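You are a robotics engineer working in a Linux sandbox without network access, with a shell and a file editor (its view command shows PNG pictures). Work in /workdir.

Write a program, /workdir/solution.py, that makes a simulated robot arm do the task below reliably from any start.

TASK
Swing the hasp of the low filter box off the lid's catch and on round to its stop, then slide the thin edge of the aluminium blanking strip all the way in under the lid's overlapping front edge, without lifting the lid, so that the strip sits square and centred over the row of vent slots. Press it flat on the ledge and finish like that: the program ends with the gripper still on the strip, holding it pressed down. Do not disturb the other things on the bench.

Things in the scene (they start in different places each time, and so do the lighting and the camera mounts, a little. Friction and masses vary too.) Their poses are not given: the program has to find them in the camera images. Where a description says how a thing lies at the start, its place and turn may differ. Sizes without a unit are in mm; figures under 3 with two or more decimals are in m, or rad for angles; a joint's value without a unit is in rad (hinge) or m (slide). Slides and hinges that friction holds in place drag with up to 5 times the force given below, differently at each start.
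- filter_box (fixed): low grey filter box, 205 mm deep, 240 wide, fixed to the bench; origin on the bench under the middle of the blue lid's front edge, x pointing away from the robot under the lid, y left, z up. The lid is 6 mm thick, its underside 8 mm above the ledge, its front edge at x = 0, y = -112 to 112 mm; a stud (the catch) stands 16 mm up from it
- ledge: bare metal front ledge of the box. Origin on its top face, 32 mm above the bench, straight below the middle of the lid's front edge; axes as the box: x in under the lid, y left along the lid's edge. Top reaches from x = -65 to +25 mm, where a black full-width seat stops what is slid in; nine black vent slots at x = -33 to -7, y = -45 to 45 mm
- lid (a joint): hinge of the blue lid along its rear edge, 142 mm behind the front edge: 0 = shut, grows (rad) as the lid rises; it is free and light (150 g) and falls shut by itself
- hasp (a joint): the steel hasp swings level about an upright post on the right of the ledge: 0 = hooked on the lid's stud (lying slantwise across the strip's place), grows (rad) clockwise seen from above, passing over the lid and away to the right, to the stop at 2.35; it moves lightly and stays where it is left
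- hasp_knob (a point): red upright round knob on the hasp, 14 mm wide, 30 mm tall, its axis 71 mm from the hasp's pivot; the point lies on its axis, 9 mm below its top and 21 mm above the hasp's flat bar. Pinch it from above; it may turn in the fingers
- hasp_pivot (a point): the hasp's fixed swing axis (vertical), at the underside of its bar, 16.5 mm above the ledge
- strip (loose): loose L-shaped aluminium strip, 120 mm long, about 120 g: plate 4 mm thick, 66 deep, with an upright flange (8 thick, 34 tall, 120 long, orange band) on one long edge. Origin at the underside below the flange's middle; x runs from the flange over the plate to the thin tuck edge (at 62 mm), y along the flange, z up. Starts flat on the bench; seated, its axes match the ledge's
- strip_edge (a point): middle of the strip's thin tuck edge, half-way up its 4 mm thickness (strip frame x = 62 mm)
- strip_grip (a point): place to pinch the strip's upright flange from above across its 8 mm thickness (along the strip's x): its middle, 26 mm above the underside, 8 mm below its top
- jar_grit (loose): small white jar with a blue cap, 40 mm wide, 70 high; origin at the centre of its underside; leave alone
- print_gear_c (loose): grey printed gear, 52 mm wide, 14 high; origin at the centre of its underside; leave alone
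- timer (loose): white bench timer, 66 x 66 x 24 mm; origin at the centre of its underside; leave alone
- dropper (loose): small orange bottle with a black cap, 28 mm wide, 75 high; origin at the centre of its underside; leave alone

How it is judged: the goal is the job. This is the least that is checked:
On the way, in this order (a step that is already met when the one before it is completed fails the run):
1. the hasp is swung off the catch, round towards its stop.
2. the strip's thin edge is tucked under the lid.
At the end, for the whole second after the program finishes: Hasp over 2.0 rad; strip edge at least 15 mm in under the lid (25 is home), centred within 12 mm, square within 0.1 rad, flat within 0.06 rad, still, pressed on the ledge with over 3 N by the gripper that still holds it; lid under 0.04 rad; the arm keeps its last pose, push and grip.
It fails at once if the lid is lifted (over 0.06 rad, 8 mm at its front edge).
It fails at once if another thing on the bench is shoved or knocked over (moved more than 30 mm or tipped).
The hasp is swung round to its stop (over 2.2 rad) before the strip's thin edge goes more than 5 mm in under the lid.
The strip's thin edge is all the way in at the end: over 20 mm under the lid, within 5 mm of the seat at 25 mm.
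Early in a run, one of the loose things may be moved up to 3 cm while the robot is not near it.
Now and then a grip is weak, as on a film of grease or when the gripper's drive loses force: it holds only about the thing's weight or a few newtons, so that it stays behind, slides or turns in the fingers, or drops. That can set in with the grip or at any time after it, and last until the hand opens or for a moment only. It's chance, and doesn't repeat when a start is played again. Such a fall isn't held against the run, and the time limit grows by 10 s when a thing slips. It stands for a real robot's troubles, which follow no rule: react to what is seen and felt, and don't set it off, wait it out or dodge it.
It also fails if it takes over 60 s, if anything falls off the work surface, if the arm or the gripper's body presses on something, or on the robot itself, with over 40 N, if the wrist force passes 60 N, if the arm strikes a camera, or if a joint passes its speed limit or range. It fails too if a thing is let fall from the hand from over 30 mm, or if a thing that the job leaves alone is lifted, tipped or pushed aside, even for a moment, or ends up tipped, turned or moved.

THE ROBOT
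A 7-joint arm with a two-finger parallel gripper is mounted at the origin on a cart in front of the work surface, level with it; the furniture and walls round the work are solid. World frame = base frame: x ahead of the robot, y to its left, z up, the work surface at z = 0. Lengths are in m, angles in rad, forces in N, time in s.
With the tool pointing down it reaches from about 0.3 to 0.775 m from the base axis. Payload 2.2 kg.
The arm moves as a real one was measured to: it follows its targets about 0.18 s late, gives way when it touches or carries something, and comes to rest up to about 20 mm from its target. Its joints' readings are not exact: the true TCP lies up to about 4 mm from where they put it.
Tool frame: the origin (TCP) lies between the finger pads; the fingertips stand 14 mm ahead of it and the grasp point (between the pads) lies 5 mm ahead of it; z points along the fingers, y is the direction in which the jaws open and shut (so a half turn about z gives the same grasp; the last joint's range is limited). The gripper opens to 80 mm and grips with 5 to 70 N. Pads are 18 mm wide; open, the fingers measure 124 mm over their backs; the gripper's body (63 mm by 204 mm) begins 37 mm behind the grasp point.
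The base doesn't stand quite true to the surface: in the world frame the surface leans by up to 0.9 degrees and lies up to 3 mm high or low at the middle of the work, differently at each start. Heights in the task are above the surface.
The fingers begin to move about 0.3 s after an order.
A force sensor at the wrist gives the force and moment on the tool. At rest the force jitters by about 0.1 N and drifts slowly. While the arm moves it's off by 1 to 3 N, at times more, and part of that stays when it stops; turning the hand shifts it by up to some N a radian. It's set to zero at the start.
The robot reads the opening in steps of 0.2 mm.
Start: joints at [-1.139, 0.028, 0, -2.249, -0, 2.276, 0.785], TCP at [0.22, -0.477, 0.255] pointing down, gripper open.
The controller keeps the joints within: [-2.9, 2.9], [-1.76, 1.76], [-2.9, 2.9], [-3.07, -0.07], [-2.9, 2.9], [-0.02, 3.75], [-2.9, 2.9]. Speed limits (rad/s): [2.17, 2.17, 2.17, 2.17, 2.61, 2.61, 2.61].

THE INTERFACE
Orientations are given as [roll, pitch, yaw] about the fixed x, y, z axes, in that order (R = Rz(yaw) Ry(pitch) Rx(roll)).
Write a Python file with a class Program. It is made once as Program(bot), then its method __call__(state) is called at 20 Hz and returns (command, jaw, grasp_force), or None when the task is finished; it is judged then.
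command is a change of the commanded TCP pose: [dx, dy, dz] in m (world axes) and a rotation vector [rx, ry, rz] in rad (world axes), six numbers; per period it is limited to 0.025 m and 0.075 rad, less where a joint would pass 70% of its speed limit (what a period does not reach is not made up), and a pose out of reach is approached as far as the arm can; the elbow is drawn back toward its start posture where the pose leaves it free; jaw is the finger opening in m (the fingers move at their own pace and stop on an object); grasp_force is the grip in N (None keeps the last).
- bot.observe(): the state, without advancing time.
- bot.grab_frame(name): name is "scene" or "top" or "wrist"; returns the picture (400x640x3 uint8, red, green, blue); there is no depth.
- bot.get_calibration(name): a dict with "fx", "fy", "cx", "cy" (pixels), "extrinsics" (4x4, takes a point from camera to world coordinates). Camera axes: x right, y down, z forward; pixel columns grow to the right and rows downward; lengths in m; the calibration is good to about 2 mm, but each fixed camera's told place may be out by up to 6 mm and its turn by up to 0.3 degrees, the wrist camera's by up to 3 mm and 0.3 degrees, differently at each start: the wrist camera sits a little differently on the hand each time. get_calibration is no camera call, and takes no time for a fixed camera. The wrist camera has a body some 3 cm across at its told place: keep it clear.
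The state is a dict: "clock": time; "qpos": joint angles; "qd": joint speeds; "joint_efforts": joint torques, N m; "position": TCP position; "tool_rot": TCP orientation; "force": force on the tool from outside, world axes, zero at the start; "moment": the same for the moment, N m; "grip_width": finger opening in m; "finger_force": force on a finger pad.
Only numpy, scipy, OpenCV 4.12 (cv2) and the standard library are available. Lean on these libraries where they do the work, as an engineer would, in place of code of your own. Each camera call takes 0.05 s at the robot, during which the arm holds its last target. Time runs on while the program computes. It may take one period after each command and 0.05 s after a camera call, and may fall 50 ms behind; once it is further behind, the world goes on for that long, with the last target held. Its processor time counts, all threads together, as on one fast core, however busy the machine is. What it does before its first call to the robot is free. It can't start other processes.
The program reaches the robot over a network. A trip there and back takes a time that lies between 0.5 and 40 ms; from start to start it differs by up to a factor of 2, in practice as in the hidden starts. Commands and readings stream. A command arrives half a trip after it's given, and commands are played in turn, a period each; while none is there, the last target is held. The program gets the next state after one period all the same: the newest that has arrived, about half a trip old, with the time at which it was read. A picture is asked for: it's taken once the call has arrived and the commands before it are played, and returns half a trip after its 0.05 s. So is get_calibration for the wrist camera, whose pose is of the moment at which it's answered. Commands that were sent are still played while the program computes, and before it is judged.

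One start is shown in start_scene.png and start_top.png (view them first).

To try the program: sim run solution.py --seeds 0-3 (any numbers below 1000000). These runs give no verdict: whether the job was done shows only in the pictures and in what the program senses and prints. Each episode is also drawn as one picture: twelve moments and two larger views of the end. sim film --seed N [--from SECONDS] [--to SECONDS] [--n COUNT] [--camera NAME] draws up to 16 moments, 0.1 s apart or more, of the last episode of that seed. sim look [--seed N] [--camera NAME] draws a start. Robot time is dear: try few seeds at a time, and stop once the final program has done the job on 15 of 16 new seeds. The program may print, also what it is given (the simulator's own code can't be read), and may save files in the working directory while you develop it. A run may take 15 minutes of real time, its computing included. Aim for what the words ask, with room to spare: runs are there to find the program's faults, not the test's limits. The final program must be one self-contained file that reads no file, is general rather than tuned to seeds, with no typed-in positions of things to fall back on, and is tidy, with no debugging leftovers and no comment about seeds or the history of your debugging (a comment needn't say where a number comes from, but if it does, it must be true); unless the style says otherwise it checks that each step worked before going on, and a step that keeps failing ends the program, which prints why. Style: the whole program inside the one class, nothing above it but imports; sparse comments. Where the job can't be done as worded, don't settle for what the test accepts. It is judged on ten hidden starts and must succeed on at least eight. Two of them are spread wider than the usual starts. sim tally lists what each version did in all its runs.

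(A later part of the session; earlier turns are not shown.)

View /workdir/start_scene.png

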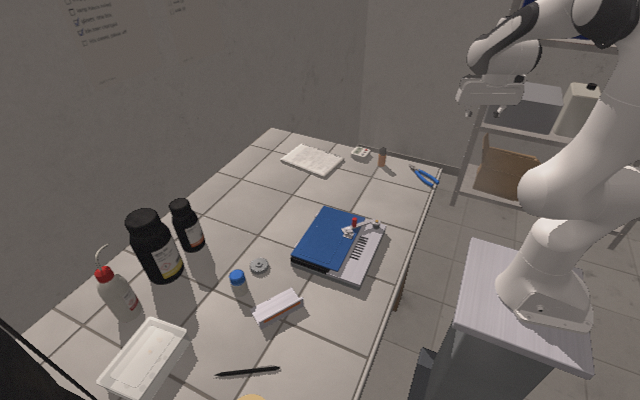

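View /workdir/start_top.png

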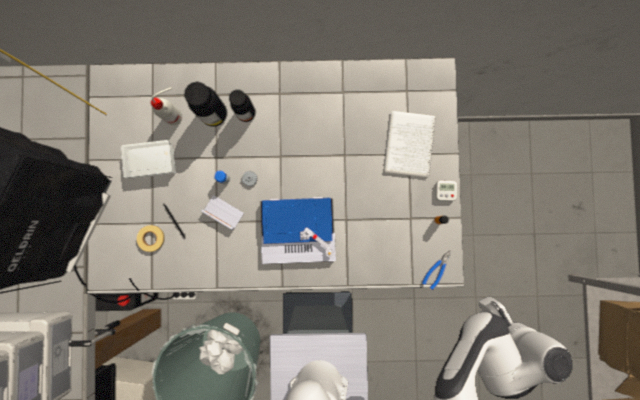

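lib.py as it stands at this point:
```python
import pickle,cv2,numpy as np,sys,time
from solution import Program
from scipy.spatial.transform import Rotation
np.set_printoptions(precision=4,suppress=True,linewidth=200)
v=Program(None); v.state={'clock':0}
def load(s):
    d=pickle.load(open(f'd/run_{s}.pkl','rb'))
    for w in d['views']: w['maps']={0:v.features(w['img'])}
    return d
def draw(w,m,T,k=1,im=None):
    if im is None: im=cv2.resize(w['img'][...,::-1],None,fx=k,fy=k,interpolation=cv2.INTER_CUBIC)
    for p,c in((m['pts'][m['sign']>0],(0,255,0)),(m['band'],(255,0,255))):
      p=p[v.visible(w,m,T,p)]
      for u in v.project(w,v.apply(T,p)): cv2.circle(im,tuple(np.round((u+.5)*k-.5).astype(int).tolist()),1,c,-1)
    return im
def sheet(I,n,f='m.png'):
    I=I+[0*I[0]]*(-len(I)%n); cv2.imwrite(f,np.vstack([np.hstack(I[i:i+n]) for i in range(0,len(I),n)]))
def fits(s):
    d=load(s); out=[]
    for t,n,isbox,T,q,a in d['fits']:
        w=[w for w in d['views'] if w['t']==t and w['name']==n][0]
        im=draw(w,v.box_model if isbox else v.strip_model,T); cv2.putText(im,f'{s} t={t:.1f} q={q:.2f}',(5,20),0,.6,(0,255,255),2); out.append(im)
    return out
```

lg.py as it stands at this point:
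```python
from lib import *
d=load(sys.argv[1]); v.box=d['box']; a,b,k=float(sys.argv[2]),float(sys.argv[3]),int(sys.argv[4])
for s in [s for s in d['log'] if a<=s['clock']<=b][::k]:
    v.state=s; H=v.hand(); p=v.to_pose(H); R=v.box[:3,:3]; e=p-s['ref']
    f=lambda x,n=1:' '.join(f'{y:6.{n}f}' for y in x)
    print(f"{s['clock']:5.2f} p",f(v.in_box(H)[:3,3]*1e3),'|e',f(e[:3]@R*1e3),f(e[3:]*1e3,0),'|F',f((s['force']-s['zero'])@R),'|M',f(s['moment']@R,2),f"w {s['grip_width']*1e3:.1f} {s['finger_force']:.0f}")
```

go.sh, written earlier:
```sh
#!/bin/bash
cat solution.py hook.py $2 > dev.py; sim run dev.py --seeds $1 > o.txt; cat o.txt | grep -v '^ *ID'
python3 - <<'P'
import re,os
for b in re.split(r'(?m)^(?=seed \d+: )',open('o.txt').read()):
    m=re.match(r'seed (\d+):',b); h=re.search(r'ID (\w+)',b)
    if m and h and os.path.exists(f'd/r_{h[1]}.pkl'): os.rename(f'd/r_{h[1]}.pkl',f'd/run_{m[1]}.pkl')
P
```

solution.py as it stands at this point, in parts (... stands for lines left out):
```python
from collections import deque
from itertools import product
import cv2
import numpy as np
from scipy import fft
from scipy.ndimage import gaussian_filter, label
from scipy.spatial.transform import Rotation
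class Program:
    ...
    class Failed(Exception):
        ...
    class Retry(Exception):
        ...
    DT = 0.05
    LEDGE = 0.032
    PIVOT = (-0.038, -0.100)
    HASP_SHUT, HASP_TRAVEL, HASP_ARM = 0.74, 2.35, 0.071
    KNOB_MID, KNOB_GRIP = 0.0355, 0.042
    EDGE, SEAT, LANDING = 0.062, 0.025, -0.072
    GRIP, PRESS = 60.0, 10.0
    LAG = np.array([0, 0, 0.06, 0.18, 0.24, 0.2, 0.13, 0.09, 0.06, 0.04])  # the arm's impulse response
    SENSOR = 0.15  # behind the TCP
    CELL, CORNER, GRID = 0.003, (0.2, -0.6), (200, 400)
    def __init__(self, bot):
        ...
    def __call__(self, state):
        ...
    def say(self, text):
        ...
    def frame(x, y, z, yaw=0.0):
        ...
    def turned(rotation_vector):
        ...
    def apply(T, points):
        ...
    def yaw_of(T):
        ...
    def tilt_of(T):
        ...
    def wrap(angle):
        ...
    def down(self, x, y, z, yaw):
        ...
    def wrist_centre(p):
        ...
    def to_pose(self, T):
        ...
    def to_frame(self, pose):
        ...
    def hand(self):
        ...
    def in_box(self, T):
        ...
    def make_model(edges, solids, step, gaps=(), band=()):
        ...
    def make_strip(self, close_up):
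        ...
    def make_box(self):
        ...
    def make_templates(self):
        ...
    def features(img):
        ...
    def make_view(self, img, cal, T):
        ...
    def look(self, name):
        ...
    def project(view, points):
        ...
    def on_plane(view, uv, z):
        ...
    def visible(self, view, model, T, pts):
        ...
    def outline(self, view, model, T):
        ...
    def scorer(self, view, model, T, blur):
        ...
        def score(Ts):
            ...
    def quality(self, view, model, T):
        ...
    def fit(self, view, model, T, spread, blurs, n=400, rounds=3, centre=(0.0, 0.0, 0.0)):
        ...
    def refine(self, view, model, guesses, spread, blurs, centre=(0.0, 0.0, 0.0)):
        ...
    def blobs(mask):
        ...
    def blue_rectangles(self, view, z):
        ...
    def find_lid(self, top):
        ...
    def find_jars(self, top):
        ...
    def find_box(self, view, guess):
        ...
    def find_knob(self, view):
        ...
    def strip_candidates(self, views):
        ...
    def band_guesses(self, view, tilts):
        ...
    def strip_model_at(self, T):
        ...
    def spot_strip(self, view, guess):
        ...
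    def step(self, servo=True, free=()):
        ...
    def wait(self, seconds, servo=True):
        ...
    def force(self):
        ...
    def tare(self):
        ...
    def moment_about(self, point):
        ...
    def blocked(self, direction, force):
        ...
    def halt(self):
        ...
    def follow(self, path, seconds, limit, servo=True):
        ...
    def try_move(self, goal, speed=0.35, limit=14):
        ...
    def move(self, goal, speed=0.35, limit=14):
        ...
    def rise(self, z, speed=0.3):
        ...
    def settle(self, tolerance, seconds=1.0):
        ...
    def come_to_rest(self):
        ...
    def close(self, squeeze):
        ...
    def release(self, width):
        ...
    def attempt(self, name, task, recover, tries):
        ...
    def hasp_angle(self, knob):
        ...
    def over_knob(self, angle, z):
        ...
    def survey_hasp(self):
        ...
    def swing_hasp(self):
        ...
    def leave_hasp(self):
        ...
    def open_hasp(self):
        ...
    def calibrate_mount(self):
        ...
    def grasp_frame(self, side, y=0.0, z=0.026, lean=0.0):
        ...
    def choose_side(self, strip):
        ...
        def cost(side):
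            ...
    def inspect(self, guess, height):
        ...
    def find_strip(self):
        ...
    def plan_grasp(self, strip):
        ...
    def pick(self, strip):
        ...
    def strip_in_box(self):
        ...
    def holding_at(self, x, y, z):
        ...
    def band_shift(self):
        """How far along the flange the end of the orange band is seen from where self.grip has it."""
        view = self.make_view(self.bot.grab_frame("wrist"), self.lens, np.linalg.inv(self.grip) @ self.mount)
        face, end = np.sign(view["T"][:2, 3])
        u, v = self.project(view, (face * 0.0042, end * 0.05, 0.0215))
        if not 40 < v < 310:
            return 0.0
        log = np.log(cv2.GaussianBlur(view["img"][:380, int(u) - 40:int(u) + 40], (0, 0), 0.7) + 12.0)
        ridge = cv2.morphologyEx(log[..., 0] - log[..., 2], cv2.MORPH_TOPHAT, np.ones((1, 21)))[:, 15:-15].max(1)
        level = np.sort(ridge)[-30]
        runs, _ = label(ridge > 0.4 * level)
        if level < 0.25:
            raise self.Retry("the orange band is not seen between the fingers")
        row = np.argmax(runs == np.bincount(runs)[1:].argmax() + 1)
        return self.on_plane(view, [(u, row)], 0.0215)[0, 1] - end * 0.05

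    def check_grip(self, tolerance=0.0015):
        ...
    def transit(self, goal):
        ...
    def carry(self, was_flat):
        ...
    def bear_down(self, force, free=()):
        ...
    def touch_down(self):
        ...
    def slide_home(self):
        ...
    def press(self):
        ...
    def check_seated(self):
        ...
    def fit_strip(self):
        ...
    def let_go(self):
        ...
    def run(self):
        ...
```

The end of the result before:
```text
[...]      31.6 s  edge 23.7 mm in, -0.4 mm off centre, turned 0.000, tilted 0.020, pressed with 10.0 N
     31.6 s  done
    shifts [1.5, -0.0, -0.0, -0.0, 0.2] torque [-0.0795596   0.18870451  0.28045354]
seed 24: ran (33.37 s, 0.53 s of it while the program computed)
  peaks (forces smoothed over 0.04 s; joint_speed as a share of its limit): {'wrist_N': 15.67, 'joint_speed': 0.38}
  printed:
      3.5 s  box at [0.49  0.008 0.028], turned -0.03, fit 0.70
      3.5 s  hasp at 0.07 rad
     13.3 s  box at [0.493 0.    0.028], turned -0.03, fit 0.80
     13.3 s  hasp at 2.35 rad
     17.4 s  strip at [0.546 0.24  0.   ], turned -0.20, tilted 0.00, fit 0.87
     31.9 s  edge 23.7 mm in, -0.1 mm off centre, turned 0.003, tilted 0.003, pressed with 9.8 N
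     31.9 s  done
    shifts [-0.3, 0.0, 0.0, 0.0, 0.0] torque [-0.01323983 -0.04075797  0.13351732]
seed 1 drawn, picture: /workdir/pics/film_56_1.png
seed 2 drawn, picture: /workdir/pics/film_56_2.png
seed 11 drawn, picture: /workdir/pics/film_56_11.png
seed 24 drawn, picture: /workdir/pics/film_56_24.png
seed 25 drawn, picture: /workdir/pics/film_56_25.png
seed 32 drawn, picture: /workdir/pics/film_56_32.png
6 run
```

```bash
cd /workdir; cat > epi.py <<'E'


_B2 = Program
class Program(_B2):
    def run(s):
        yield from super().run()
        yield from s.let_go()
        side=s.choose_side(s.box)
        yield from s.move(s.to_pose(s.box @ s.down(-0.01, 0.03*side, 0.2, side*np.pi/2)))
        s.jaw=.08
        yield from s.wait(.5)
        yield from s.come_to_rest()
        w=s.look('wrist'); m=s.box_model; k=m['line']<7
        mm=dict(m,**{a:m[a][k] for a in('pts','dirs','line','sign')})
        B,q=s.refine(w,mm,[s.box]*6,[.003,.003,.002,0,0,.01],(4,2,1.2)); s._fits[-1]=s._fits[-1][:2]+(True,)+s._fits[-1][3:]
        G=B@s.frame(-.037,0,0); s.box=B
        S,q2=s.refine(w,s.strip_model_at(G),[G]*6,[.003,.005,0,0,0,.02],(4,2,1.2))
        L=np.linalg.inv(B)@S; print('TRUTH depth %.1f y %.1f yaw %.3f q %.2f %.2f'%(L[0,3]*1e3+62,L[1,3]*1e3,s.yaw_of(L),q,q2))
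E
./go.sh 100-105 epi.py | grep -v 'box at\|drawn'; python3 -c "
from lib import *
sheet([i for s in range(100,106) for i in fits(s)[-2:]],3)"
```

View /workdir/m.png

```text
seed 100: ran (36.18 s, 0.64 s of it while the program computed)
  peaks (forces smoothed over 0.04 s; joint_speed as a share of its limit): {'wrist_N': 17.28, 'joint_speed': 0.4}
  printed:
      3.4 s  hasp at 0.12 rad
     13.2 s  hasp at 2.34 rad
     16.6 s  strip at [ 0.528  0.394 -0.004], turned 1.20, tilted 0.00, fit 0.82
     31.3 s  edge 22.6 mm in, -0.2 mm off centre, turned -0.000, tilted 0.007, pressed with 10.0 N
     31.3 s  done
    TRUTH depth 24.5 y -5.7 yaw -0.001 q 0.82 0.78
    shifts [4.7, -0.0, -0.2, -0.0, -0.0] torque [ 0.02372764 -0.02627932  0.00210606]
seed 101: ran (37.69 s, 0.66 s of it while the program computed)
  peaks (forces smoothed over 0.04 s; joint_speed as a share of its limit): {'wrist_N': 17.53, 'joint_speed': 0.36}
  printed:
      3.4 s  hasp at 0.02 rad
     13.4 s  hasp at 2.35 rad
     17.6 s  strip at [ 0.468  0.323 -0.006], turned -0.01, tilted 0.00, fit 0.70
     32.9 s  edge 24.0 mm in, -0.4 mm off centre, turned 0.000, tilted 0.005, pressed with 10.0 N
     32.9 s  done
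    TRUTH depth 24.6 y -1.5 yaw -0.008 q 0.68 0.75
    shifts [0.4, -0.0, -0.0, -0.0, -0.0] torque [-0.063672   -0.00645132  0.02021798]
seed 102: ran (36.55 s, 0.67 s of it while the program computed)
  peaks (forces smoothed over 0.04 s; joint_speed as a share of its limit): {'wrist_N': 18.13, 'joint_speed': 0.35}
  printed:
      3.3 s  hasp at 0.08 rad
     13.3 s  hasp at 2.34 rad
     17.5 s  strip at [ 0.489  0.277 -0.004], turned -0.17, tilted 0.00, fit 0.84
     31.7 s  edge 24.3 mm in, -0.6 mm off centre, turned 0.000, tilted 0.003, pressed with 9.9 N
     31.7 s  done
    TRUTH depth 24.5 y -0.8 yaw -0.009 q 0.79 0.71
    shifts [-1.1, 0.0, 0.0, 0.0, -0.2] torque [-0.0136531   0.06455006 -0.00721643]
seed 103: ran (37.31 s, 0.62 s of it while the program computed)
  peaks (forces smoothed over 0.04 s; joint_speed as a share of its limit): {'wrist_N': 13.34, 'joint_speed': 0.62}
  printed:
      3.5 s  hasp at 0.14 rad
     13.8 s  hasp at 2.35 rad
     17.6 s  strip at [ 0.467  0.41  -0.005], turned -1.73, tilted 0.00, fit 0.77
     32.5 s  edge 24.8 mm in, -0.4 mm off centre, turned 0.002, tilted 0.009, pressed with 9.3 N
     32.5 s  done
    TRUTH depth 24.6 y -0.4 yaw -0.003 q 0.73 0.74
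    shifts [-5.6, 0.2, 0.0, 0.2, 0.2] torque [ 0.04435156 -0.03275731  0.01103199]
seed 104: ran (37.49 s, 0.63 s of it while the program computed)
  peaks (forces smoothed over 0.04 s; joint_speed as a share of its limit): {'wrist_N': 16.09, 'joint_speed': 0.43}
  printed:
      3.4 s  hasp at 0.04 rad
     13.0 s  hasp at 2.34 rad
     16.8 s  strip at [0.523 0.228 0.001], turned 2.50, tilted 0.00, fit 0.77
     32.6 s  edge 22.8 mm in, -0.2 mm off centre, turned 0.000, tilted 0.006, pressed with 10.0 N
     32.6 s  done
    TRUTH depth 24.9 y -5.1 yaw -0.000 q 0.84 0.73
    shifts [0.4, -0.0, -0.0, -0.0, -0.0] torque [-0.08573511 -0.03024929  0.00257819]
seed 105: ran (35.11 s, 0.67 s of it while the program computed)
  peaks (forces smoothed over 0.04 s; joint_speed as a share of its limit): {'wrist_N': 16.38, 'joint_speed': 0.37}
  printed:
      3.4 s  hasp at 0.04 rad
     13.5 s  hasp at 2.35 rad
     16.4 s  strip at [ 0.483  0.251 -0.001], turned 0.51, tilted 0.00, fit 0.84
     30.3 s  edge 23.6 mm in, -0.1 mm off centre, turned 0.000, tilted 0.004, pressed with 9.9 N
     30.3 s  done
    TRUTH depth 24.3 y -5.5 yaw 0.000 q 0.78 0.86
    shifts [4.9, -0.0, -0.2, -0.0, -0.0] torque [-0.06764138 -0.03336944 -0.00831159]
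6 run
```

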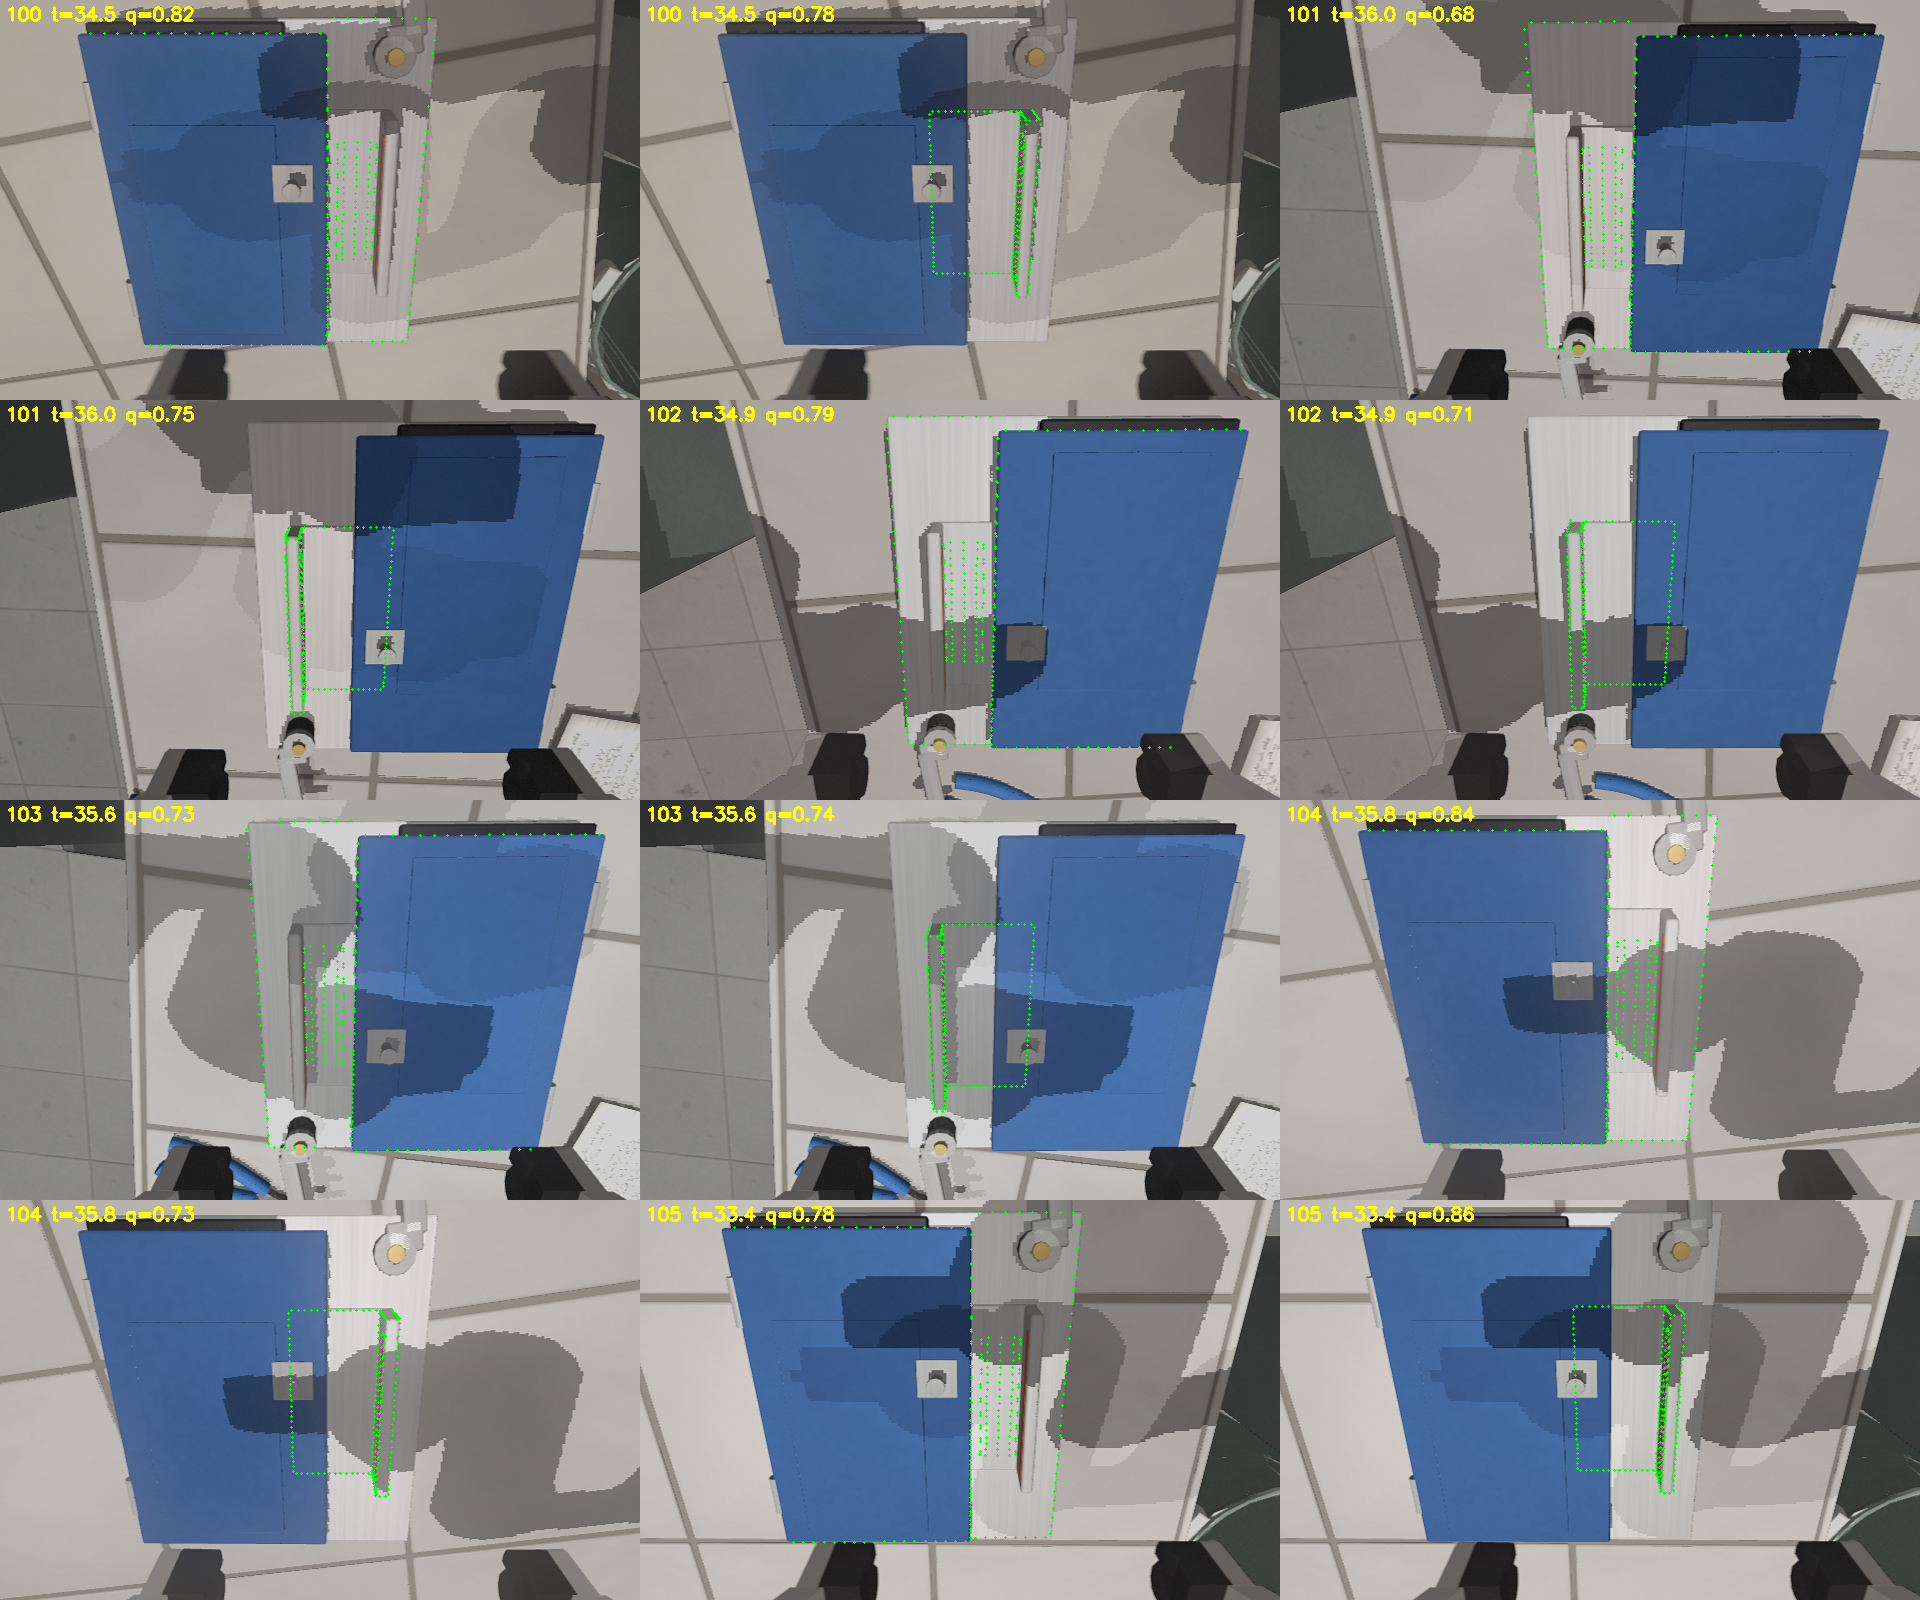

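```bash
cd /workdir; cat > t8.py <<'E'
from lib import *
for s in range(100,106):
    d=load(s); F=d['fits']; Bs=[f for f in F if f[2]]
    W=lambda f:[w for w in d['views'] if w['t']==f[0] and w['name']=='wrist'][0]
    h0,h1,b0,b1=W(Bs[0])['hand'],W(Bs[1])['hand'],Bs[0][3],Bs[1][3]
    off=np.linalg.lstsq((h0-h1)[:2,:2],(b1-b0)[:2,3],rcond=None)[0]
    box=v.frame(*(b1[:2,3]+h1[:2,:2]@off),(b0[2,3]+b1[2,3])/2,(v.yaw_of(b0)+v.yaw_of(b1))/2); I=np.linalg.inv(box)
    end=[l for l in d['log'] if l['finger_force']>40][-1]; v.state=end
    print(s,'off',off*1e3,'b0',(I@b0)[:3,3]*1e3,'b1',(I@b1)[:3,3]*1e3,'epi',(I@Bs[-1][3])[:3,3]*1e3,'S',(I@F[-1][3])[:3,3]*1e3,'hand',(I@v.hand())[:3,3]*1e3,np.sign((I@v.hand())[1,0]))
    for f in Bs[:2]:
        w=W(f); m=v.box_model; o=[]
        for k in (m['line']<7,m['line']>=7):
            mm=dict(m,**{a:m[a][k] for a in('pts','dirs','line','sign')})
            B,q=v.refine(w,mm,[f[3]]*3,[.001,.001,.002,0,0,.005],(2,1.2)); o.append((np.linalg.inv(f[3])@B)[:3,3]*1e3)
        print('     outline',o[0].round(1),'slots',o[1].round(1))
E
python3 t8.py
```

```text
100 off [1.5092 0.2306] b0 [-1.2352 -0.8973  1.4291] b1 [ 0.196   1.5141 -1.4291] epi [-1.86   -0.5121 -1.8307] S [-39.397   -6.2098  -1.8307] hand [-39.4881  -5.1549  30.1895] -1.0
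     outline [ 0.6  0.6 -0. ] slots [-0.1 -0.1  0.3]
     outline [ 0.2 -0.6  1.6] slots [-0.   2.2 -2.7]
101 off [ 1.1923 -0.9667] b0 [-0.1923 -1.5228  1.9445] b1 [-0.978   1.183  -1.9445] epi [-2.4078 -2.2576  4.4164] S [-39.8158  -4.0245   4.4164] hand [-38.0941   0.7979  31.593 ] 1.0
     outline [-0.9 -1.6 -3. ] slots [-0.8 -0.1 -0.8]
     outline [ 0.2  0.2 -1.1] slots [-0.2  2.3 -2.8]
102 off [-1.0697  0.2189] b0 [0.6111 0.9048 0.2529] b1 [ 0.234  -1.0665 -0.2529] epi [-0.2822 -1.7505  3.1046] S [-37.7304  -2.7068   3.1046] hand [-37.7123   0.9386  31.7005] 1.0
     outline [ 0.3 -0.1  0.1] slots [0.1 0.3 1.6]
     outline [ 0.2 -1.7  0.6] slots [-0.1  0.8 -1.1]
103 off [ 1.4072 -1.7954] b0 [ 0.2637 -2.2658  1.5546] b1 [-1.833   1.3577 -1.5546] epi [-2.2036 -1.6223  3.3023] S [-39.5904  -2.227    3.3023] hand [-37.2387   5.579   31.253 ] 1.0
     outline [-0.1 -1.2 -1.2] slots [-0.2  0.2  0.5]
     outline [ 0.1  0.2 -1.2] slots [-0.   1.5 -1.8]
104 off [0.8154 0.6112] b0 [-1.0096 -0.1387  1.0469] b1 [ 0.6012  0.8229 -1.0469] epi [-2.1737 -0.4205 -1.0487] S [-39.3228  -5.4199  -1.0487] hand [-39.298   -0.9732  32.5905] -1.0
     outline [ 0.2 -1.1 -0.2] slots [-0.3 -0.1  0.7]
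     outline [ 0.3 -1.3 -0.3] slots [-0.1  1.7 -1.9]
105 off [-0.8233 -2.8362] b0 [ 2.563  -1.4674  1.9933] b1 [-2.8592 -0.7395 -1.9933] epi [-1.4765 -1.301  -2.1968] S [-39.2043  -6.8152  -2.1968] hand [-38.4201  -4.6468  29.8261] -1.0
     outline [-0.5 -1.2 -2.2] slots [-0.7 -0.  -0. ]
     outline [ 0.3 -0.2 -2.2] slots [-0.1  1.6 -1.9]
```

```bash
cd /workdir; sed -i 's/end \* 0.05, 0.0215))/end * 0.05, 0.026))/; s/\[(u, row)\], 0.0215)/[(u, row)], 0.026)/' solution.py
for k in "a 0.135" "b 0.095" "c 0.03" "d 0.26"; do set -- $k; cat > drop_$1.py <<E


_B3 = Program
class Program(_B3):
    def __call__(s, st):
        r=super().__call__(st)
        if r is not None and s.holding and s.in_transit and not hasattr(s,'_t') and s.strip_in_box()[1,3]-0.06<$2:
            s._t=st['clock']
        if r is not None and hasattr(s,'_t') and st['clock']<s._t+0.15: r=(r[0],0.014,r[2])
        return r
E
done
./go.sh 106 drop_a.py; ./go.sh 107 drop_b.py; ./go.sh 108 drop_c.py;./go.sh 109 drop_d.py; python3 -c "
from lib import *
sheet([i for s in range(106,110) for i in fits(s)[3:]],3)"
```

View /workdir/m.png

```text
seed 106: ran (52.1 s, 0.96 s of it while the program computed)
  peaks (forces smoothed over 0.04 s; joint_speed as a share of its limit): {'wrist_N': 15.25, 'joint_speed': 0.55}
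  printed:
      3.4 s  box at [ 0.602 -0.12   0.03 ], turned -0.05, fit 0.75
      3.4 s  hasp at 0.12 rad
     12.9 s  box at [ 0.601 -0.123  0.028], turned -0.05, fit 0.80
     12.9 s  hasp at 2.32 rad
     16.3 s  strip at [0.509 0.275 0.   ], turned 1.54, tilted 0.00, fit 0.78
     23.9 s  fitting the strip: the strip has left the fingers
     26.8 s  strip at [ 0.547 -0.01   0.032], turned -0.02, tilted 0.25, fit 0.78
     32.4 s  fitting the strip: the strip lay askew, so it is laid flat to be gripped afresh
     37.0 s  strip at [ 0.568  0.076 -0.002], turned -0.05, tilted 0.00, fit 0.83
     50.6 s  edge 23.3 mm in, -0.9 mm off centre, turned -0.001, tilted 0.006, pressed with 9.8 N
     50.6 s  done
    shifts [1.2, -0.0, -0.2, 4.3, -0.0, 3.1, -0.0, -0.0, -0.0, -0.0] torque [0.07228877 0.00890404 0.26290659]
seed 106 drawn, picture: /workdir/pics/film_63_106.png
1 run
seed 107: ran (44.08 s, 0.59 s of it while the program computed)
  peaks (forces smoothed over 0.04 s; joint_speed as a share of its limit): {'wrist_N': 15.56, 'joint_speed': 0.51}
  printed:
      3.5 s  box at [ 0.574 -0.073  0.03 ], turned 0.07, fit 0.70
      3.5 s  hasp at 0.05 rad
     13.1 s  box at [ 0.572 -0.073  0.026], turned 0.06, fit 0.76
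     13.1 s  hasp at 2.34 rad
     15.9 s  strip at [ 0.499  0.203 -0.006], turned -1.76, tilted 0.00, fit 0.85
     24.8 s  fitting the strip: the strip has left the fingers
     27.2 s  strip at [ 0.492 -0.033  0.025], turned 0.21, tilted 0.00, fit 0.74
     42.6 s  edge 24.0 mm in, 0.1 mm off centre, turned 0.000, tilted 0.003, pressed with 10.0 N
     42.6 s  done
    shifts [-2.3, 0.0, 0.0, 3.0, -0.0, -0.0, -0.0, -0.0] torque [0.05924564 0.25689946 0.05491838]
seed 107 drawn, picture: /workdir/pics/film_64_107.png
1 run
seed 108: ran (38.88 s, 0.61 s of it while the program computed)
  peaks (forces smoothed over 0.04 s; joint_speed as a share of its limit): {'wrist_N': 18.32, 'joint_speed': 0.5}
  printed:
      3.6 s  box at [0.503 0.068 0.03 ], turned -0.10, fit 0.69
      3.6 s  hasp at 0.02 rad
     13.2 s  box at [0.506 0.071 0.027], turned -0.09, fit 0.83
     13.2 s  hasp at 2.37 rad
     16.0 s  strip at [ 0.416  0.317 -0.003], turned -2.69, tilted 0.00, fit 0.76
     24.8 s  fitting the strip: the strip has left the fingers
     27.2 s  strip at [0.437 0.083 0.029], turned -0.11, tilted 0.00, fit 0.77
     37.4 s  edge 21.6 mm in, 0.1 mm off centre, turned 0.005, tilted 0.003, pressed with 10.0 N
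     37.4 s  done
    shifts [-3.5, 0.0, -0.2, 3.5, -0.2] torque [-0.12038318 -0.16506193  0.14130663]
seed 108 drawn, picture: /workdir/pics/film_65_108.png
1 run
seed 109: ran (41.6 s, 0.6 s of it while the program computed)
  peaks (forces smoothed over 0.04 s; joint_speed as a share of its limit): {'wrist_N': 12.08, 'joint_speed': 0.49}
  printed:
      3.3 s  box at [ 0.492 -0.062  0.034], turned -0.11, fit 0.73
      3.3 s  hasp at 0.05 rad
     13.3 s  box at [ 0.486 -0.061  0.03 ], turned -0.10, fit 0.77
     13.3 s  hasp at 2.34 rad
     16.2 s  strip at [ 0.555  0.213 -0.006], turned -2.02, tilted 0.00, fit 0.74
     21.2 s  fitting the strip: the strip has left the fingers
     23.5 s  strip at [ 0.566  0.215 -0.005], turned -2.20, tilted 0.00, fit 0.71
     40.1 s  edge 22.1 mm in, -0.4 mm off centre, turned 0.001, tilted 0.034, pressed with 10.6 N
     40.1 s  done
    shifts [-4.0, -0.2, -6.8, 0.2, 0.0, 0.0, 0.2] torque [-0.3471141   0.01015517  0.29029247]
seed 109 drawn, picture: /workdir/pics/film_66_109.png
1 run
```

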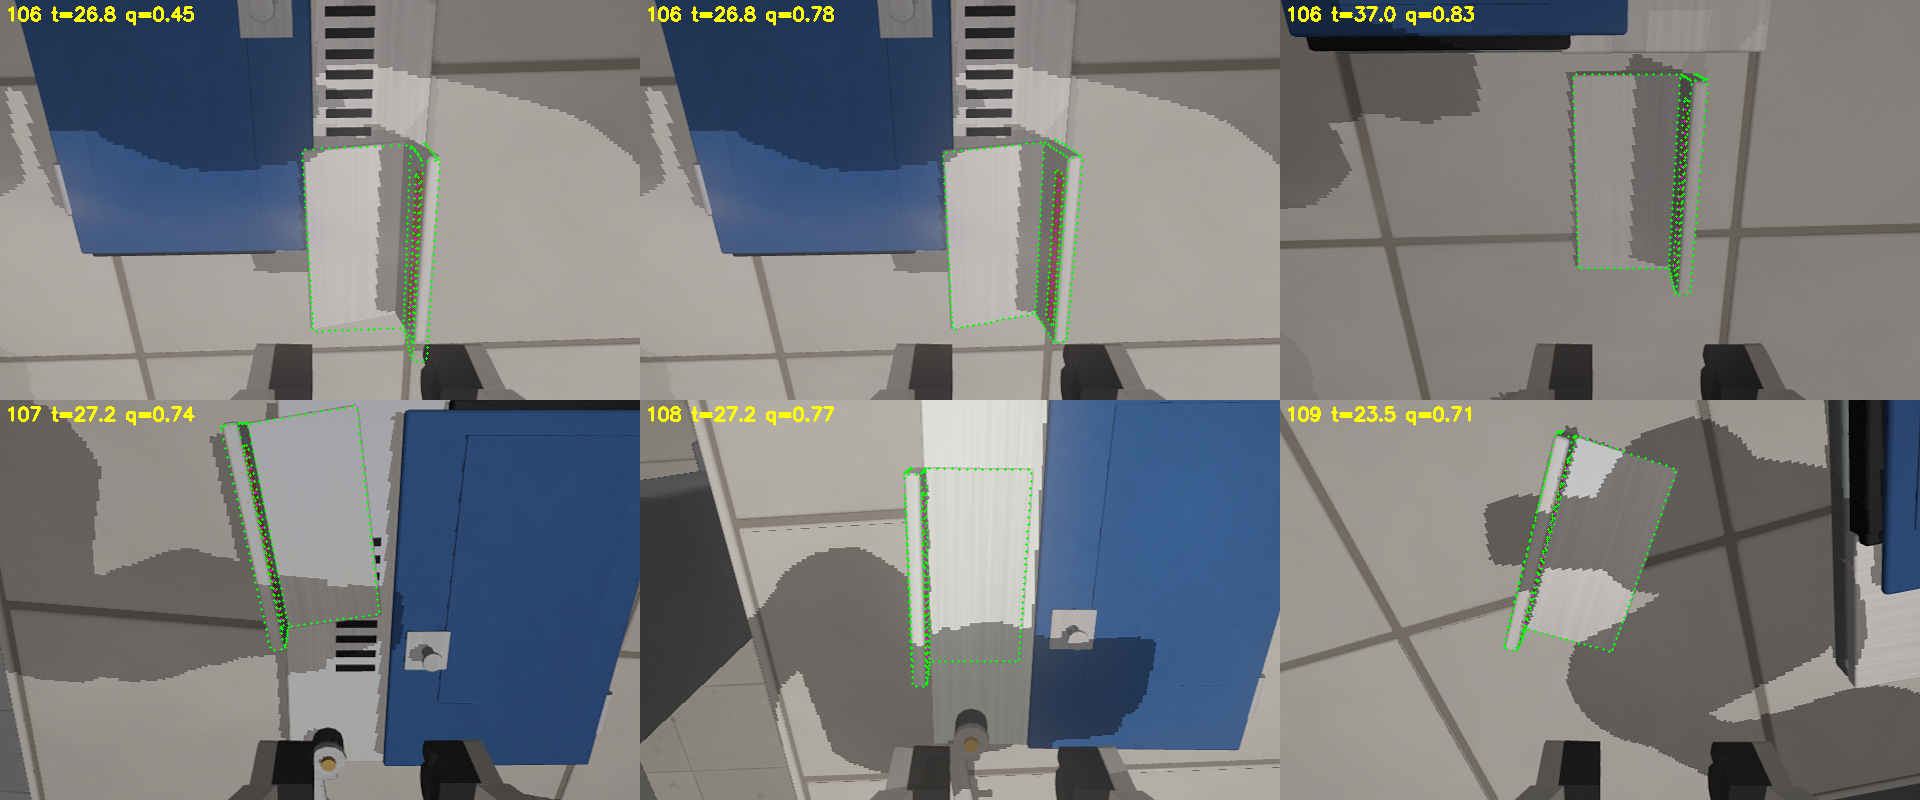

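```bash
cd /workdir; python3 lg.py 109 23 28 4; python3 lg.py 109 33.5 41 3
```

View /workdir/pics/film_66_109.png

```text
23.04 p   29.1  257.2  120.0 |e    9.3   18.3  -18.0     -9     -2    -19 |F   -0.8    0.2   -1.1 |M  -0.02   0.01  -0.04 w 30.0 0
23.24 p   23.0  242.8  138.1 |e    3.1    4.0    0.1     -1     -4    -12 |F   -0.7    0.5    0.4 |M  -0.04  -0.00  -0.03 w 30.0 0
23.44 p   17.2  239.5  140.2 |e   -2.6    0.6    2.2     -2     -0     -4 |F   -0.3   -0.1    0.6 |M   0.01  -0.00  -0.04 w 30.0 0
23.82 p   15.2  238.5  138.2 |e   -5.3   -1.4    3.0     -5      4      5 |F    0.2    0.2    0.1 |M   0.00  -0.03  -0.04 w 30.0 0
24.02 p   15.1  238.6  138.0 |e  -11.6  -11.0   28.5     -4      5     71 |F    0.2    0.4    0.4 |M   0.01  -0.04  -0.03 w 30.0 0
24.23 p   17.4  240.9  125.0 |e  -20.2  -26.1   61.4      5      5    159 |F   -0.2   -1.4    1.4 |M  -0.04   0.00  -0.03 w 30.0 0
24.43 p   26.5  254.6   84.8 |e  -19.0  -24.8   54.0      4      3    137 |F   -0.3    0.9   -0.2 |M  -0.01  -0.02  -0.03 w 30.0 0
24.62 p   36.1  272.8   41.0 |e  -10.9   -9.0   16.6     -4      7     62 |F   -0.0    0.4   -0.6 |M   0.07  -0.04  -0.05 w 30.0 0
24.82 p   45.3  280.2   23.7 |e   -1.7   -1.7   -0.7     -5      3     22 |F   -0.5   -0.4    0.2 |M   0.05  -0.04  -0.02 w 30.0 0
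25.02 p   51.4  281.2   26.3 |e    4.4   -0.6    5.0      3     -3      3 |F    0.0   -0.4    1.3 |M   0.00  -0.07  -0.04 w 30.0 0
25.23 p   51.0  281.9   26.0 |e    4.0    0.1   14.9      3     -3     -0 |F   -0.4    0.0    0.9 |M   0.03  -0.04  -0.03 w 30.0 0
25.43 p   48.3  281.5   17.9 |e    1.2   -0.3   18.4     -4      1      1 |F   -0.4   -0.5    0.5 |M   0.02  -0.03  -0.03 w 30.0 0
25.62 p   46.3  280.4    2.7 |e   -0.7   -1.5    8.0     -3     -1      0 |F   -0.2    0.3    0.1 |M   0.02  -0.03  -0.03 w 30.0 0
25.82 p   44.7  279.6   -6.6 |e   -2.3   -2.2   -1.1     -3     -1      0 |F    0.1    0.5   -0.4 |M  -0.01  -0.01  -0.03 w 30.0 0
26.02 p   46.4  281.6   -5.4 |e   -0.7   -0.3    0.1      1     -3      0 |F   -0.4    0.1    0.1 |M   0.02  -0.03  -0.04 w 30.0 0
26.23 p   47.7  282.7   -4.2 |e    0.7    0.9    1.3      4     -4      0 |F   -0.1   -0.4    0.2 |M   0.02  -0.02  -0.05 w 30.0 0
26.43 p   47.5  282.6   -4.6 |e    0.5    0.8    0.9      3     -4      0 |F   -0.1   -0.4    0.2 |M   0.02  -0.03  -0.05 w 24.5 0
26.62 p   47.4  282.6   -4.9 |e    0.4    0.8    0.6      3     -4     -0 |F   -0.9   -0.7    4.0 |M  -0.32   0.22  -0.04 w 7.7 60
26.89 p   47.7  282.8   -4.7 |e    0.7    1.0   -0.2      4     -4     -1 |F    0.1    0.1   -0.6 |M  -0.19   0.16  -0.03 w 7.7 60
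27.09 p   47.7  282.8   -4.7 |e    0.7    1.0  -11.2      4     -4     -1 |F    0.0    0.1   -0.3 |M  -0.19   0.16  -0.02 w 7.7 60
27.29 p   48.2  283.1   -3.3 |e    1.2    1.2  -32.5      4     -4     -1 |F    0.3    0.4   -4.2 |M   0.01  -0.03  -0.03 w 7.7 60
27.49 p   49.7  283.9   11.8 |e    2.7    2.1  -40.0      1     -1     -1 |F    0.6    0.6   -2.8 |M   0.01  -0.02  -0.03 w 7.7 60
27.69 p   53.5  285.6   41.6 |e    6.5    3.8  -21.2      3      0     -2 |F    0.4    0.6   -1.1 |M   0.03  -0.07  -0.02 w 7.7 60
27.89 p   51.8  284.6   60.5 |e    4.8    2.8   -3.4      5      1     -3 |F    0.2   -0.1   -0.6 |M   0.03  -0.06  -0.03 w 7.7 60
33.53 p  -71.1    7.2   43.8 |e    0.9    0.2    1.0     -8     -1      0 |F    0.1   -0.0   -0.1 |M  -0.05   0.04  -0.02 w 7.7 60
33.68 p  -71.1    7.2   43.8 |e    0.9    0.3    0.9     -8     -1      1 |F    0.2   -0.0   -0.1 |M  -0.04   0.05  -0.01 w 7.7 60
33.83 p  -71.7    7.0   42.8 |e    0.3    0.1   -0.1     -6     -1      0 |F    0.0    0.0   -0.3 |M  -0.05   0.05  -0.01 w 7.7 60
33.98 p  -73.0    6.9   40.6 |e   -1.0   -0.0   -2.2     -1     -1     -0 |F    0.0    0.4   -0.2 |M  -0.05   0.04  -0.02 w 7.7 60
34.13 p  -74.0    7.0   38.3 |e   -2.0    0.0   -4.5      4     -1      0 |F   -0.0    0.1   -0.1 |M  -0.05   0.04  -0.01 w 7.7 60
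34.28 p  -73.5    7.1   36.4 |e   -1.5    0.1   -6.5      7     -1      0 |F    0.4    0.2    0.0 |M  -0.02   0.04  -0.01 w 7.7 60
34.43 p  -72.3    7.0   34.3 |e   -0.3    0.1   -8.6      4     -1      0 |F    0.4    0.2    0.0 |M  -0.03   0.03  -0.01 w 7.7 60
34.58 p  -71.7    7.0   32.0 |e    0.3    0.0  -10.8      0     -1      0 |F   -0.1    0.6    3.0 |M  -0.21   0.01  -0.04 w 7.7 60
34.73 p  -70.9    7.0   32.0 |e    1.1    0.0  -10.9     -4     -0      0 |F    0.0    0.2    3.1 |M  -0.17   0.07  -0.02 w 7.7 60
34.88 p  -70.9    7.0   31.8 |e   -2.5    0.1  -11.0     -4     -0      1 |F   -0.2    0.2    4.2 |M  -0.24   0.09  -0.03 w 7.7 60
35.03 p  -70.0    7.0   31.8 |e   -5.2    0.0  -11.0     -5      0      1 |F   -0.5    0.0    3.8 |M  -0.25   0.14  -0.03 w 7.7 60
35.18 p  -66.9    6.8   31.8 |e   -5.7   -0.1  -11.1     -8      0      0 |F   -1.0   -0.0    3.8 |M  -0.29   0.18  -0.04 w 7.7 60
35.33 p  -63.5    6.7   31.6 |e   -5.9   -0.2  -11.3    -11      0      0 |F   -1.5   -0.2    4.9 |M  -0.43   0.32  -0.05 w 7.7 60
35.48 p  -59.5    6.7   31.6 |e   -5.5   -0.3  -11.2    -10      0      0 |F   -1.3    0.5    4.9 |M  -0.44   0.31  -0.06 w 7.7 60
35.63 p  -55.7    6.7   31.7 |e   -5.3   -0.3  -11.1     -5      0      0 |F   -1.0    0.3    4.4 |M  -0.40   0.22  -0.04 w 7.7 60
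35.78 p  -51.9    6.9   31.8 |e   -5.1   -0.1  -11.0     -3      0      1 |F   -1.2    0.3    4.1 |M  -0.39   0.16  -0.04 w 7.7 60
35.93 p  -48.5    7.0   31.8 |e   -5.3    0.0  -11.0     -3      0      1 |F   -1.2    0.5    4.2 |M  -0.38   0.16  -0.04 w 7.7 60
36.08 p  -45.3    7.0   31.9 |e   -5.3    0.1  -10.9     -2      0      1 |F   -0.4    0.3    4.0 |M  -0.37   0.14  -0.04 w 7.7 60
36.23 p  -41.8    7.0   31.9 |e   -4.2    0.0  -10.9     -1      0      1 |F   -1.5    0.3    4.0 |M  -0.36   0.12  -0.04 w 7.7 60
36.38 p  -40.1    6.9   31.9 |e   -4.9   -0.1  -11.0      2      0      1 |F   -3.9   -0.0    6.3 |M  -0.48   0.62   0.11 w 7.7 60
36.53 p  -40.0    6.8   32.0 |e   -7.2   -0.1  -10.8      5      1      1 |F   -4.6    0.1    5.7 |M  -0.51   0.75   0.11 w 7.7 60
36.68 p  -39.9    6.8   32.1 |e   -9.5   -0.2  -10.7      6      1      1 |F   -5.6   -0.1    5.6 |M  -0.51   0.96   0.15 w 7.7 60
36.83 p  -39.7    6.7   32.3 |e  -11.7   -0.3  -10.6      8      1      1 |F   -6.7   -0.2    5.5 |M  -0.55   1.17   0.20 w 7.7 60
36.98 p  -39.6    6.6   32.4 |e  -11.6   -0.3  -10.5      9      1      0 |F   -7.5   -0.4    5.6 |M  -0.58   1.39   0.24 w 7.7 60
37.13 p  -39.7    6.6   32.2 |e  -11.7   -0.3  -10.6      9      1      1 |F   -6.9   -0.6    6.3 |M  -0.57   1.22   0.24 w 7.7 60
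37.28 p  -39.7    6.6   32.1 |e  -11.7   -0.3  -10.7      9      3      2 |F   -6.3   -0.7    6.8 |M  -0.56   1.04   0.20 w 7.7 60
37.43 p  -39.7    6.7   31.9 |e  -11.7   -0.3  -10.9      9      4      2 |F   -6.8   -0.6    7.8 |M  -0.57   1.17   0.20 w 7.7 60
37.58 p  -39.6    6.8   31.4 |e  -11.6   -0.2  -11.4      8      5      3 |F   -8.8   -0.7   10.0 |M  -0.65   1.51   0.24 w 7.7 60
37.73 p  -39.7    6.9   31.2 |e  -11.7   -0.1  -11.6      4      6      4 |F   -8.0   -0.6   10.4 |M  -0.67   1.36   0.22 w 7.7 60
37.88 p  -39.8    7.0   31.0 |e  -11.8   -0.0  -11.8     -1      8      6 |F   -6.9   -0.4   10.9 |M  -0.69   1.25   0.20 w 7.7 60
38.03 p  -39.8    7.0   31.0 |e  -11.8    0.0  -11.9     -3     10      7 |F   -5.3   -0.2    9.9 |M  -0.63   1.03   0.16 w 7.7 60
38.18 p  -39.9    7.0   31.0 |e  -11.9    0.1  -11.9     -3     12      7 |F   -4.4   -0.2    8.8 |M  -0.56   0.80   0.14 w 7.7 60
38.33 p  -39.9    7.0   30.9 |e  -11.9    0.1  -11.9     -3     15      6 |F   -3.4   -0.2    7.5 |M  -0.46   0.59   0.19 w 7.7 60
38.48 p  -39.9    7.1   30.7 |e  -11.9    0.2  -12.2     -3     18      5 |F   -3.1    0.1    7.8 |M  -0.50   0.57   0.22 w 7.7 60
38.63 p  -39.9    7.2   30.4 |e  -11.9    0.3  -12.4     -4     20      4 |F   -3.0    0.1    8.2 |M  -0.50   0.53   0.23 w 7.7 60
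38.78 p  -39.9    7.3   30.2 |e  -11.9    0.3  -12.6     -4     23      3 |F   -2.6    0.4    8.4 |M  -0.48   0.46   0.24 w 7.7 60
38.93 p  -40.0    7.4   30.0 |e  -12.0    0.4  -12.8     -4     25      3 |F   -2.2    0.7    8.6 |M  -0.48   0.41   0.25 w 7.7 60
39.08 p  -40.1    7.5   29.9 |e  -12.1    0.5  -13.0     -4     28      2 |F   -2.3    0.7    8.7 |M  -0.46   0.35   0.24 w 7.7 60
39.23 p  -40.1    7.5   29.7 |e  -12.1    0.6  -13.1     -3     31      1 |F   -2.4    0.8    8.9 |M  -0.43   0.40   0.24 w 7.7 60
39.38 p  -40.1    7.6   29.6 |e  -12.1    0.6  -13.2     -3     33      1 |F   -3.4    0.7   10.1 |M  -0.41   0.62   0.25 w 7.7 60
39.53 p  -40.1    7.6   29.6 |e  -12.1    0.6  -13.2     -3     33      1 |F   -4.0    0.9   10.6 |M  -0.35   0.75   0.24 w 7.7 60
39.68 p  -40.1    7.6   29.6 |e  -12.1    0.6  -13.2     -3     33      1 |F   -4.2    1.0   10.7 |M  -0.34   0.79   0.23 w 7.7 60
39.90 p  -40.1    7.6   29.6 |e  -12.1    0.6  -13.2     -3     33      1 |F   -4.2    1.0   10.7 |M  -0.33   0.81   0.24 w 7.7 60
40.05 p  -40.1    7.6   29.6 |e  -12.1    0.6  -13.2     -3     33      1 |F   -4.3    1.0   10.7 |M  -0.33   0.81   0.23 w 7.7 60
```

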